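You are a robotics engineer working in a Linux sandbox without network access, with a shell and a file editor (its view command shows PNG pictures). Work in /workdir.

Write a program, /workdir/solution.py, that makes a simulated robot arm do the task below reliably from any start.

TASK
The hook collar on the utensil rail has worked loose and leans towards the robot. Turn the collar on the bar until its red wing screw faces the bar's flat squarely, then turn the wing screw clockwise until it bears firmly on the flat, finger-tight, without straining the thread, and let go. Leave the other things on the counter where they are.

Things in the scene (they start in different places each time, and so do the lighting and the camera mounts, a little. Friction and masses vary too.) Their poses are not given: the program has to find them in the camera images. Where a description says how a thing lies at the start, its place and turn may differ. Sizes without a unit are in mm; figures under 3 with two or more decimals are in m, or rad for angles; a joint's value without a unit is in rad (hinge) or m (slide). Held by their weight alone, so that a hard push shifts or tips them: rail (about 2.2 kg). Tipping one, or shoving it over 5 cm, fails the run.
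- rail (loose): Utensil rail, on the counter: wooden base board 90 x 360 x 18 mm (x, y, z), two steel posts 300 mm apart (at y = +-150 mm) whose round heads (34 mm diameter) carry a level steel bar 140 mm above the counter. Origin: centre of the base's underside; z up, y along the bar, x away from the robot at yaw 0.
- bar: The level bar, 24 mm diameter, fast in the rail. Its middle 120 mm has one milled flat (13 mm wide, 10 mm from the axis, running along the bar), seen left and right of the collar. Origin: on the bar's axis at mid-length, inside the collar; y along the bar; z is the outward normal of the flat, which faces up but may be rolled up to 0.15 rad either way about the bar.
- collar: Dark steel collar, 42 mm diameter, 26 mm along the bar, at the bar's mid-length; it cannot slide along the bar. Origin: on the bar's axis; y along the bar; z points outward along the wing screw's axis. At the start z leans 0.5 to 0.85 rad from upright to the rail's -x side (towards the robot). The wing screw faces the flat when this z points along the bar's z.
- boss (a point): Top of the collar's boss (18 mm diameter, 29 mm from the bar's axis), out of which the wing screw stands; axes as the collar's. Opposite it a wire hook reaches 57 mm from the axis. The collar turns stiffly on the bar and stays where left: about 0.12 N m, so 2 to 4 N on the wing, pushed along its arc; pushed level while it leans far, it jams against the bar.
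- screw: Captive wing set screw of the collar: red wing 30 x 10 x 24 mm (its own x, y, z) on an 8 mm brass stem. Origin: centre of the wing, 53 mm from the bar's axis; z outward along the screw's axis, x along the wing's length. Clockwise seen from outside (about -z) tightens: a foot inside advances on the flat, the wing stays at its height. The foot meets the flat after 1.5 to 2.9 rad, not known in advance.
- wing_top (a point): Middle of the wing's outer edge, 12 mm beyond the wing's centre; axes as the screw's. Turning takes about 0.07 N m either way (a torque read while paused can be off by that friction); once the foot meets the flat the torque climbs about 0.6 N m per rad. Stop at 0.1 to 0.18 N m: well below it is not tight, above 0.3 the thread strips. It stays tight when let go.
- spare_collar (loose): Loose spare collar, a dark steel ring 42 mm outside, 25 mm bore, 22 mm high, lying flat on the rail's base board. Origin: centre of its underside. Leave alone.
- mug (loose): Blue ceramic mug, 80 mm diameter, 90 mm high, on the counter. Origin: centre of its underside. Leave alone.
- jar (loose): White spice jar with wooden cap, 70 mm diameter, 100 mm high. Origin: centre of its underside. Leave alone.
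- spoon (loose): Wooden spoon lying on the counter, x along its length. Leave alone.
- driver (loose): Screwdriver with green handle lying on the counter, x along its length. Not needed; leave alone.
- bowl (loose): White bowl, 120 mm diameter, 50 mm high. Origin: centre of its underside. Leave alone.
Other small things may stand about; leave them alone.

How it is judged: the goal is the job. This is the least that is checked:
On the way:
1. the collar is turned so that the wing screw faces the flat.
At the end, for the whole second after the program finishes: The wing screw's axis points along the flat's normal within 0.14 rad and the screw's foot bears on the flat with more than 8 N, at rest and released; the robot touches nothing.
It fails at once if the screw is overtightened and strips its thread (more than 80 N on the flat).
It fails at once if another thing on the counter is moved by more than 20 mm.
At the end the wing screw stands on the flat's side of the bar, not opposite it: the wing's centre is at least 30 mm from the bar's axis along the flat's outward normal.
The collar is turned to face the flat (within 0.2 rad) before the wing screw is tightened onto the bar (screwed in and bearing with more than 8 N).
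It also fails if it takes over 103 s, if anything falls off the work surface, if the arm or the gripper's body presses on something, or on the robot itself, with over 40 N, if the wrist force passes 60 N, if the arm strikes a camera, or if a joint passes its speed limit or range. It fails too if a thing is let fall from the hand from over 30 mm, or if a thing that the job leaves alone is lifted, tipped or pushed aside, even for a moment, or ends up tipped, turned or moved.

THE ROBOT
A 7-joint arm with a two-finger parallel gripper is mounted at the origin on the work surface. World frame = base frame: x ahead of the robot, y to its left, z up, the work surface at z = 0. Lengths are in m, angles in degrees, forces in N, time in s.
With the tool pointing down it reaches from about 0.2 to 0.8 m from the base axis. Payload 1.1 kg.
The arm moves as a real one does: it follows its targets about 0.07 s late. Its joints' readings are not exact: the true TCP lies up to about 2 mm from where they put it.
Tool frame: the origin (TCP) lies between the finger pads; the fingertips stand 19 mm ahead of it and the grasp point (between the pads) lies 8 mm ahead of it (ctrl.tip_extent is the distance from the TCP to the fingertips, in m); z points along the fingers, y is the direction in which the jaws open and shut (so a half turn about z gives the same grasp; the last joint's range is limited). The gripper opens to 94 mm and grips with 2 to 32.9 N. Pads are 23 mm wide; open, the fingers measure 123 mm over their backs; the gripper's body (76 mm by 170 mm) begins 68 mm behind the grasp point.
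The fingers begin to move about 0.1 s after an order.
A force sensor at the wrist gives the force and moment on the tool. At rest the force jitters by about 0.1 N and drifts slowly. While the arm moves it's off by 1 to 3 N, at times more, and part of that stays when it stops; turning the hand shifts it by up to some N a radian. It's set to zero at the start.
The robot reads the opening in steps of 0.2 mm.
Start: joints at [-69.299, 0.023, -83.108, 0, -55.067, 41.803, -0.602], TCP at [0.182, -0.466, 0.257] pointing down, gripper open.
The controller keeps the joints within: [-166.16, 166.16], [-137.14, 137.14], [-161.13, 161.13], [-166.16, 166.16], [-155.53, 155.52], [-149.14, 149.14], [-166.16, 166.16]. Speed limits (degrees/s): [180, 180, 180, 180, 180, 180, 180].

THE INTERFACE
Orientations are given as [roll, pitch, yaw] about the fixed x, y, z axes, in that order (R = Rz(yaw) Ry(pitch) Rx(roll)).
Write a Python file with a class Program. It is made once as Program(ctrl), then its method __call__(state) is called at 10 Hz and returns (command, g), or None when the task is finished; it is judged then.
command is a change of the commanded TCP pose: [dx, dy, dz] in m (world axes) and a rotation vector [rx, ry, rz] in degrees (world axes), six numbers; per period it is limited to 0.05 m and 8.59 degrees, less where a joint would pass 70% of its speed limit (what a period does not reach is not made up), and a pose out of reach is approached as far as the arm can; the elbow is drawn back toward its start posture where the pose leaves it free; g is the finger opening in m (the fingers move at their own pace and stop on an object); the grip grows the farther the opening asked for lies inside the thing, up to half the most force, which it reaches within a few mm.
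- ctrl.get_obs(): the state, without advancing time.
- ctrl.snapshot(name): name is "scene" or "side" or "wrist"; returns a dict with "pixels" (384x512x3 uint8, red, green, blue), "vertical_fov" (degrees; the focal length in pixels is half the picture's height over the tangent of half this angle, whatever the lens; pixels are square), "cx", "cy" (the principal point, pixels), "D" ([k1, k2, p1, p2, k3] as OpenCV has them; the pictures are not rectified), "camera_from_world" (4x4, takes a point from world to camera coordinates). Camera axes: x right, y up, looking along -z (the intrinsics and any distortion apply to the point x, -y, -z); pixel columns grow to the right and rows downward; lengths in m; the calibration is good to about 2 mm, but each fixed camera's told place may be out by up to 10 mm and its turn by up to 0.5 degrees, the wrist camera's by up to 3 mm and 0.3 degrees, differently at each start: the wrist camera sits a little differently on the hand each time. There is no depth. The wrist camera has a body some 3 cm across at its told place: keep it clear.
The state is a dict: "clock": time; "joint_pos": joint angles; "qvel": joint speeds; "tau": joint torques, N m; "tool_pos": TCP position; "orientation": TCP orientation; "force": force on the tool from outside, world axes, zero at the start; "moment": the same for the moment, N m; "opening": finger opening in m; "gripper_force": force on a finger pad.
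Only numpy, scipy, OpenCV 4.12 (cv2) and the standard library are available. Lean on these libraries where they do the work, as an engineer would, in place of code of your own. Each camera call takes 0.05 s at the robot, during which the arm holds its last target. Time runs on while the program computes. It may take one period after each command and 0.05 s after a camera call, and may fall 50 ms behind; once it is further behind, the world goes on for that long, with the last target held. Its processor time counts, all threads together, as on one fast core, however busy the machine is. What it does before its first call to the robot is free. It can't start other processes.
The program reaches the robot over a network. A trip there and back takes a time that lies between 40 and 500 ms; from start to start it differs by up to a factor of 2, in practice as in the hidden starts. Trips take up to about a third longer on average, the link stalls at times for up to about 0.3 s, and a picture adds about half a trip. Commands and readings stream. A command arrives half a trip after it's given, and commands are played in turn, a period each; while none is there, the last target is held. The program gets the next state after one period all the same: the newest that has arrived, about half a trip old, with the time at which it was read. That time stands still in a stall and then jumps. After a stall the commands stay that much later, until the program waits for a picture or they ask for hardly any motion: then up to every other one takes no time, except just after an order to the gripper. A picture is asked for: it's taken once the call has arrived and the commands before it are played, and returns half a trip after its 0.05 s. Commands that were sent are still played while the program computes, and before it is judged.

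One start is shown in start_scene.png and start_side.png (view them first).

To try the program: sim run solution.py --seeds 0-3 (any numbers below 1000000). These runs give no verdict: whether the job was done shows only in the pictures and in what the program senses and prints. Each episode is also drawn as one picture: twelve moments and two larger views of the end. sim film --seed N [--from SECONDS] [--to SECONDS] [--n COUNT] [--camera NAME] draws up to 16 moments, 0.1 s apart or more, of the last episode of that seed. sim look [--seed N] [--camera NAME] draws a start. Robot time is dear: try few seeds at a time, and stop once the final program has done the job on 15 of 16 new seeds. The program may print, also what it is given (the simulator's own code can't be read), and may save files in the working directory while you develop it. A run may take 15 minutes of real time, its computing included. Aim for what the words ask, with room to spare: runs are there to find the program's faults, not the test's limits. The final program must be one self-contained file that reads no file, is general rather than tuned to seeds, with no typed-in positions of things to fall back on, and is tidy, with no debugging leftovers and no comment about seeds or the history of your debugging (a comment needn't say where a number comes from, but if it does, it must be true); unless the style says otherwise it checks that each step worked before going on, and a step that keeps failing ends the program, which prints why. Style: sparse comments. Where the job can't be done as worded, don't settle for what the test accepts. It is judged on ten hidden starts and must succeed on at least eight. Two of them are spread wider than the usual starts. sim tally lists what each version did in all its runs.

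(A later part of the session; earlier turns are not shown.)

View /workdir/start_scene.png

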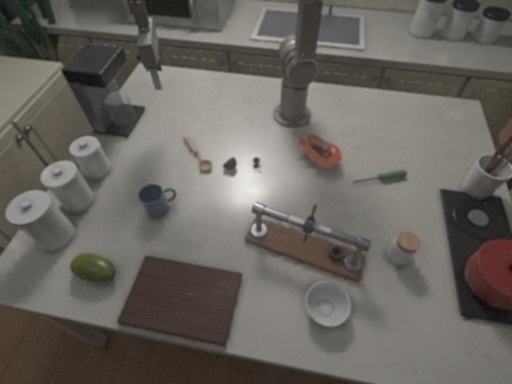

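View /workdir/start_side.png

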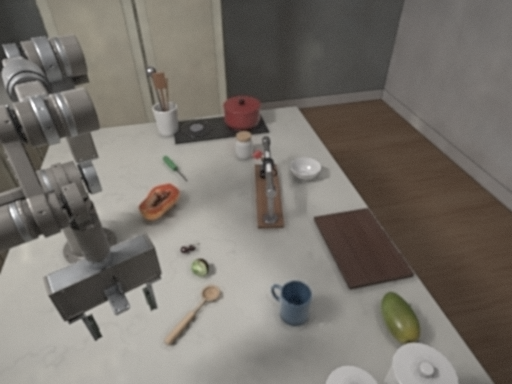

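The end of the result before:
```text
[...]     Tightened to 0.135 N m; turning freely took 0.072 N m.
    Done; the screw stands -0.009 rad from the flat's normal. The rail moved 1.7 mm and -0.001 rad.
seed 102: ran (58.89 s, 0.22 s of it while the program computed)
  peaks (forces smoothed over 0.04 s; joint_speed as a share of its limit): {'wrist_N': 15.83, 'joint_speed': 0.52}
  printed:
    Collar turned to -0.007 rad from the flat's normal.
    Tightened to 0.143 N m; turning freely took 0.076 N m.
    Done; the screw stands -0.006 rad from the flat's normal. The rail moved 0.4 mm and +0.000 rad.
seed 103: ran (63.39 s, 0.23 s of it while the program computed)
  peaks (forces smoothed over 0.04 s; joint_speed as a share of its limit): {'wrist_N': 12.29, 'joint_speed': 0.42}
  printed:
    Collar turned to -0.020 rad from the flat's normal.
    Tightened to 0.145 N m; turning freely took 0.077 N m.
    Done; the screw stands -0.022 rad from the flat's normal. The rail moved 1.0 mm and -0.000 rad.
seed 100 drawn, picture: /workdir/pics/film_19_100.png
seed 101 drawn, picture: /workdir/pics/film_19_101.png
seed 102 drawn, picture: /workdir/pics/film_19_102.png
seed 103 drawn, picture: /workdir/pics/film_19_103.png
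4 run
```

```bash
cd /workdir; sim run solution.py --seeds 104-109 | grep -v drawn
```

```text
seed 104: ran (60.93 s, 0.05 s of it while the program computed)
  peaks (forces smoothed over 0.04 s; joint_speed as a share of its limit): {'wrist_N': 8.87, 'joint_speed': 0.39}
  printed:
    Collar turned to +0.001 rad from the flat's normal.
    Tightened to 0.136 N m; turning freely took 0.073 N m.
    Done; the screw stands +0.001 rad from the flat's normal. The rail moved 0.9 mm and +0.002 rad.
seed 105: ran (59.0 s, 0.05 s of it while the program computed)
  peaks (forces smoothed over 0.04 s; joint_speed as a share of its limit): {'wrist_N': 11.04, 'joint_speed': 0.39}
  printed:
    Collar turned to -0.006 rad from the flat's normal.
    Tightened to 0.138 N m; turning freely took 0.070 N m.
    Done; the screw stands -0.008 rad from the flat's normal. The rail moved 0.4 mm and -0.006 rad.
seed 106: ran (64.95 s, 0.06 s of it while the program computed)
  peaks (forces smoothed over 0.04 s; joint_speed as a share of its limit): {'wrist_N': 8.86, 'joint_speed': 0.39}
  printed:
    Collar turned to -0.005 rad from the flat's normal.
    Tightened to 0.151 N m; turning freely took 0.076 N m.
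    Done; the screw stands -0.001 rad from the flat's normal. The rail moved 0.6 mm and +0.001 rad.
seed 107: ran (61.71 s, 0.06 s of it while the program computed)
  peaks (forces smoothed over 0.04 s; joint_speed as a share of its limit): {'wrist_N': 12.36, 'joint_speed': 0.4}
  printed:
    Collar turned to -0.017 rad from the flat's normal.
    Tightened to 0.140 N m; turning freely took 0.066 N m.
    Done; the screw stands -0.021 rad from the flat's normal. The rail moved 0.3 mm and +0.000 rad.
seed 108: ran (61.78 s, 0.12 s of it while the program computed)
  peaks (forces smoothed over 0.04 s; joint_speed as a share of its limit): {'wrist_N': 13.17, 'joint_speed': 0.4}
  printed:
    Collar turned to -0.009 rad from the flat's normal.
    Tightened to 0.143 N m; turning freely took 0.078 N m.
    Done; the screw stands -0.006 rad from the flat's normal. The rail moved 0.1 mm and -0.000 rad.
seed 109: ran (66.29 s, 0.05 s of it while the program computed)
  peaks (forces smoothed over 0.04 s; joint_speed as a share of its limit): {'wrist_N': 10.82, 'joint_speed': 0.4}
  printed:
    Collar turned to -0.018 rad from the flat's normal.
    Tightened to 0.151 N m; turning freely took 0.076 N m.
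    Done; the screw stands -0.015 rad from the flat's normal. The rail moved 0.2 mm and +0.001 rad.
6 run
```

```bash
cd /workdir; sim run solution.py --seeds 110-115 | grep -v drawn; sim tally; python3 - <<'E'
import cv2,glob,numpy as np
fs=sorted([f for f in glob.glob('pics/film_*_1[01][0-9].png')],key=lambda f:f[-7:])
print(len(fs))
t=[]
for f in fs:
    im=cv2.imread(f)
    t.append(np.hstack([im[:225,:300],im[450:675,900:1200],cv2.resize(im[675:675+225,120:420],(300,225))]))
cv2.imwrite('m.png',np.vstack([np.hstack(t[i:i+2]) for i in range(0,16,2)]))
E
```

View /workdir/m.png

```text
seed 110: ran (81.83 s, 0.05 s of it while the program computed)
  peaks (forces smoothed over 0.04 s; joint_speed as a share of its limit): {'wrist_N': 12.0, 'joint_speed': 0.4}
  printed:
    Collar turned to -0.038 rad from the flat's normal.
    Collar turned to +0.002 rad from the flat's normal.
    Tightened to 0.131 N m; turning freely took 0.076 N m.
    Done; the screw stands +0.001 rad from the flat's normal. The rail moved 0.3 mm and -0.000 rad.
seed 111: ran (58.12 s, 0.07 s of it while the program computed)
  peaks (forces smoothed over 0.04 s; joint_speed as a share of its limit): {'wrist_N': 14.45, 'joint_speed': 0.48}
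  printed:
    Collar turned to -0.004 rad from the flat's normal.
    Tightened to 0.139 N m; turning freely took 0.077 N m.
    Done; the screw stands +0.001 rad from the flat's normal. The rail moved 0.3 mm and -0.001 rad.
seed 112: ran (59.92 s, 0.07 s of it while the program computed)
  peaks (forces smoothed over 0.04 s; joint_speed as a share of its limit): {'wrist_N': 9.37, 'joint_speed': 0.4}
  printed:
    Collar turned to -0.009 rad from the flat's normal.
    Tightened to 0.148 N m; turning freely took 0.080 N m.
    Done; the screw stands +0.002 rad from the flat's normal. The rail moved 0.3 mm and +0.002 rad.
seed 113: ran (64.45 s, 0.06 s of it while the program computed)
  peaks (forces smoothed over 0.04 s; joint_speed as a share of its limit): {'wrist_N': 8.18, 'joint_speed': 0.45}
  printed:
    Collar turned to +0.002 rad from the flat's normal.
    Tightened to 0.148 N m; turning freely took 0.080 N m.
    Done; the screw stands -0.005 rad from the flat's normal. The rail moved 0.9 mm and -0.001 rad.
seed 114: ran (62.93 s, 0.06 s of it while the program computed)
  peaks (forces smoothed over 0.04 s; joint_speed as a share of its limit): {'wrist_N': 12.77, 'joint_speed': 0.5}
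  printed:
    Collar turned to +0.000 rad from the flat's normal.
    Tightened to 0.142 N m; turning freely took 0.079 N m.
    Done; the screw stands -0.007 rad from the flat's normal. The rail moved 0.7 mm and +0.000 rad.
seed 115: ran (58.31 s, 0.11 s of it while the program computed)
  peaks (forces smoothed over 0.04 s; joint_speed as a share of its limit): {'wrist_N': 13.87, 'joint_speed': 0.45}
  printed:
    Collar turned to -0.013 rad from the flat's normal.
    Tightened to 0.136 N m; turning freely took 0.072 N m.
    Done; the screw stands -0.010 rad from the flat's normal. The rail moved 0.2 mm and -0.000 rad.
6 run
version 1, p0.py: 2 runs, on seeds 0-1; peak wrist force 0 N, highest fall 0 mm, largest shift of a thing to be left alone 0 mm
version 2, p1.py: 3 runs, on seeds 0-2; peak wrist force 1 N, highest fall 0 mm, largest shift of a thing to be left alone 0 mm
version 3, dev.py: 1 runs, on seeds 1; peak wrist force 22 N, highest fall 0 mm, largest shift of a thing to be left alone 111 mm
version 4, dev.py: 1 runs, on seeds 1; peak wrist force 15 N, highest fall 0 mm, largest shift of a thing to be left alone 0 mm
version 5, dev.py: 4 runs, on seeds 2-5; peak wrist force 14 N, highest fall 0 mm, largest shift of a thing to be left alone 3 mm
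version 6, dev.py: 4 runs, on seeds 3,5-7; peak wrist force 13 N, highest fall 0 mm, largest shift of a thing to be left alone 2 mm
version 7, solution.py as it stands: 16 runs, on seeds 100-115; peak wrist force 16 N, highest fall 0 mm, largest shift of a thing to be left alone 1 mm
16
```

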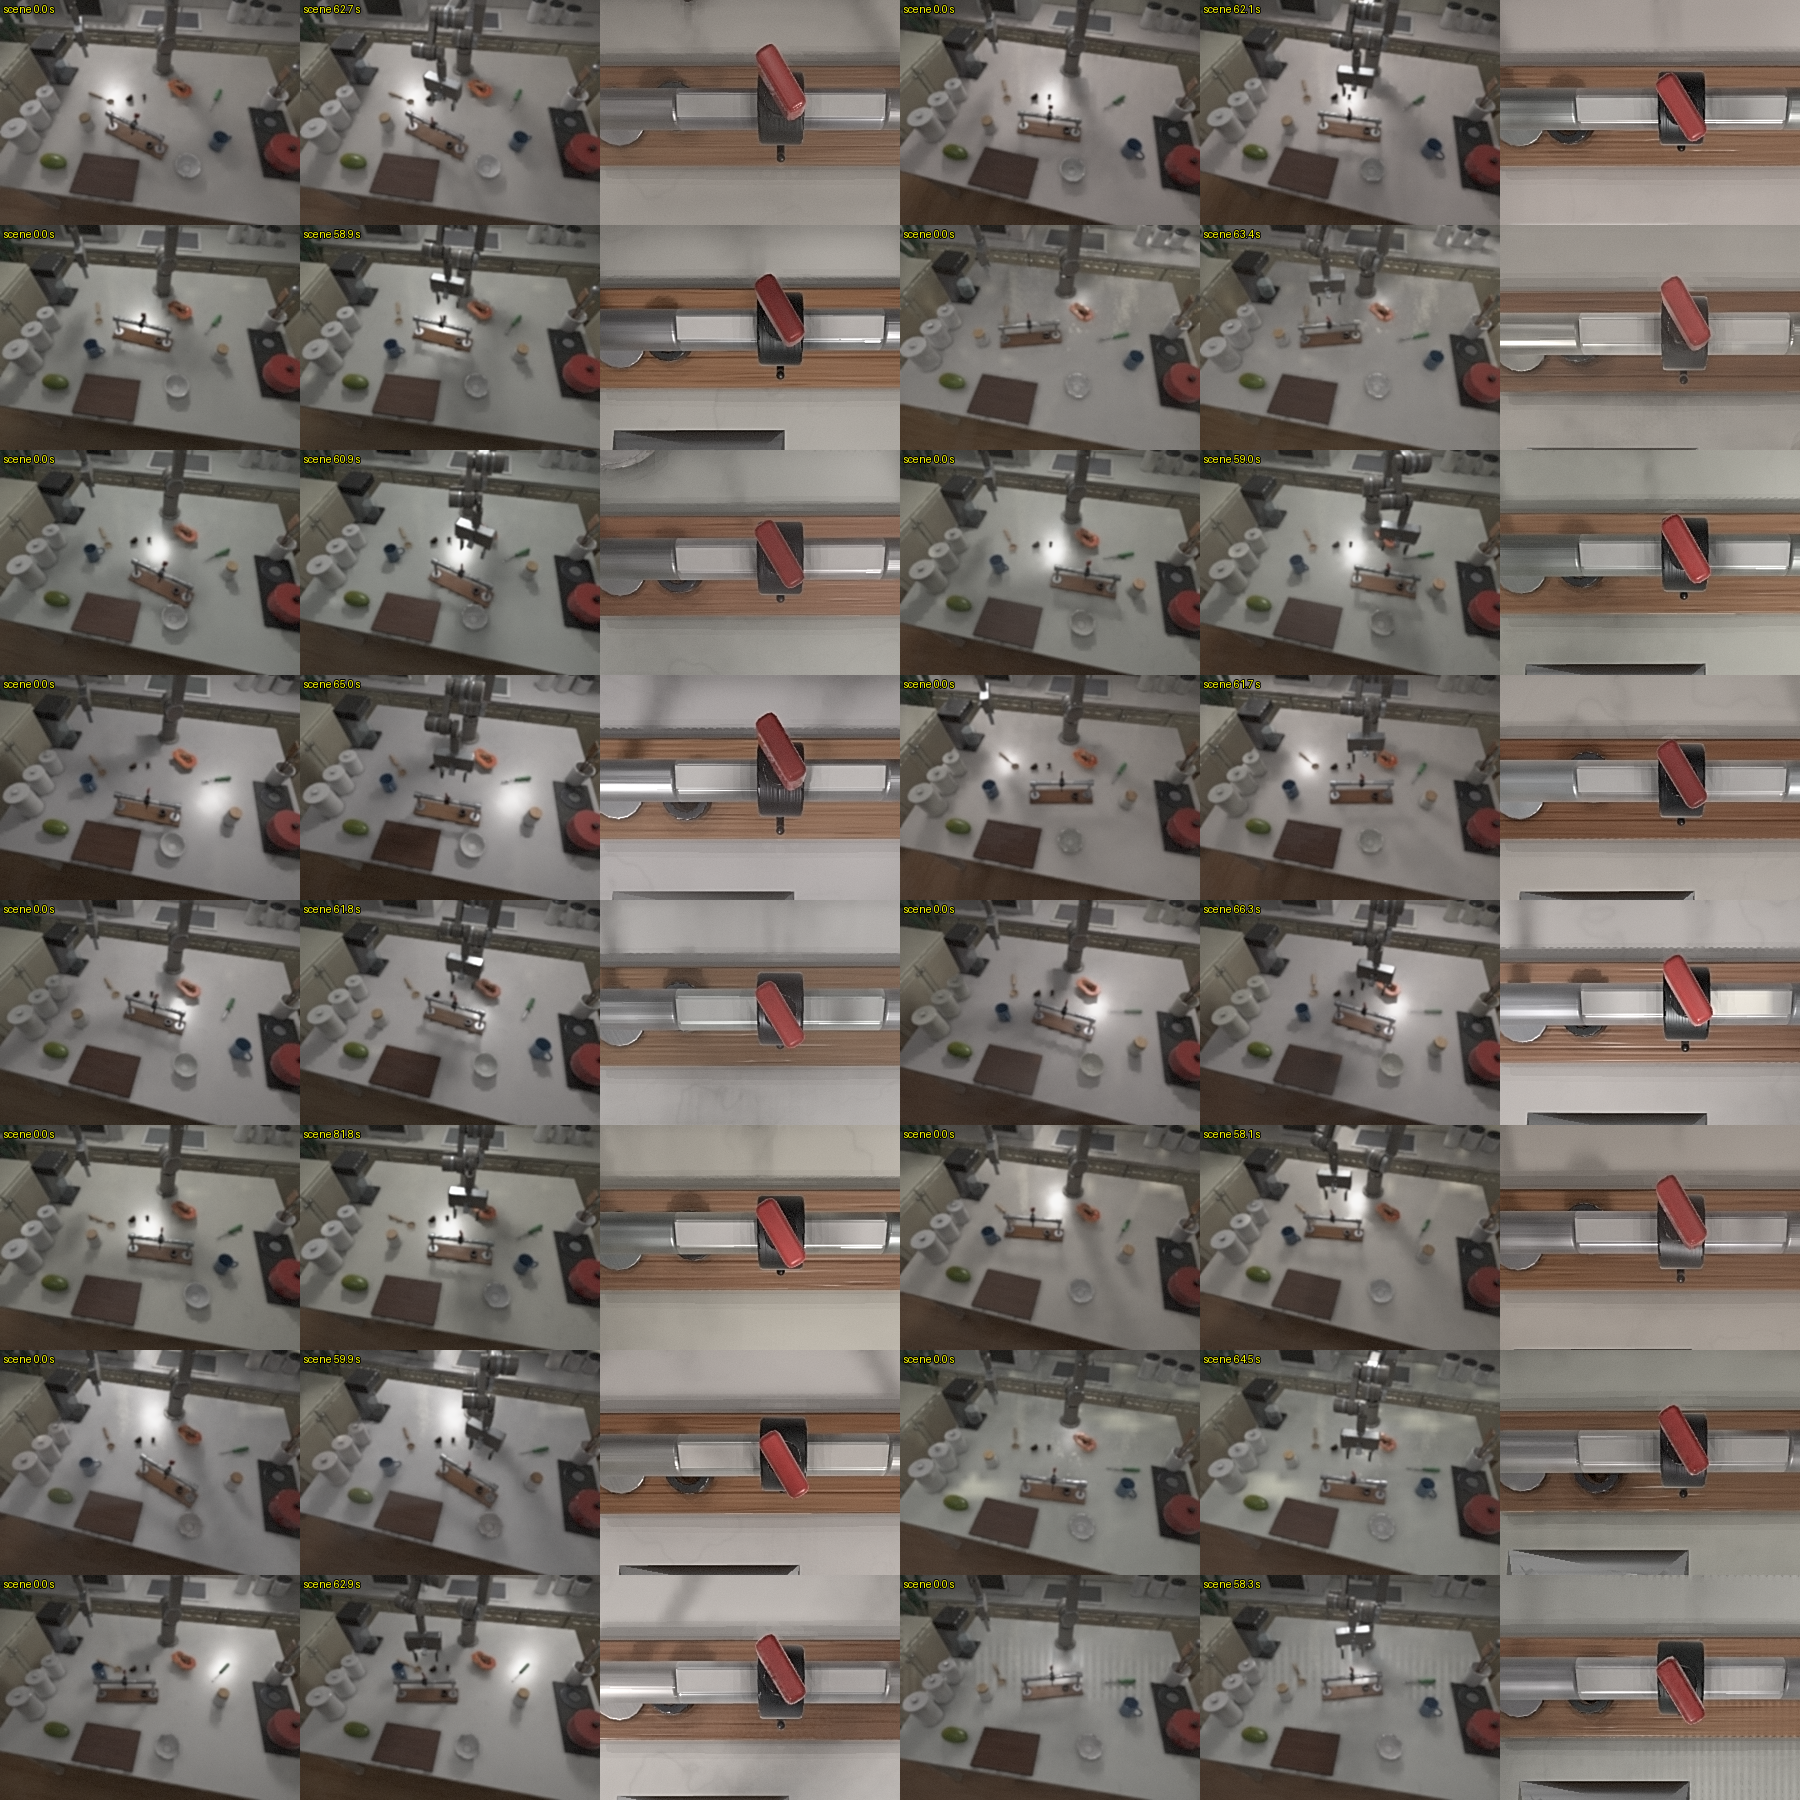

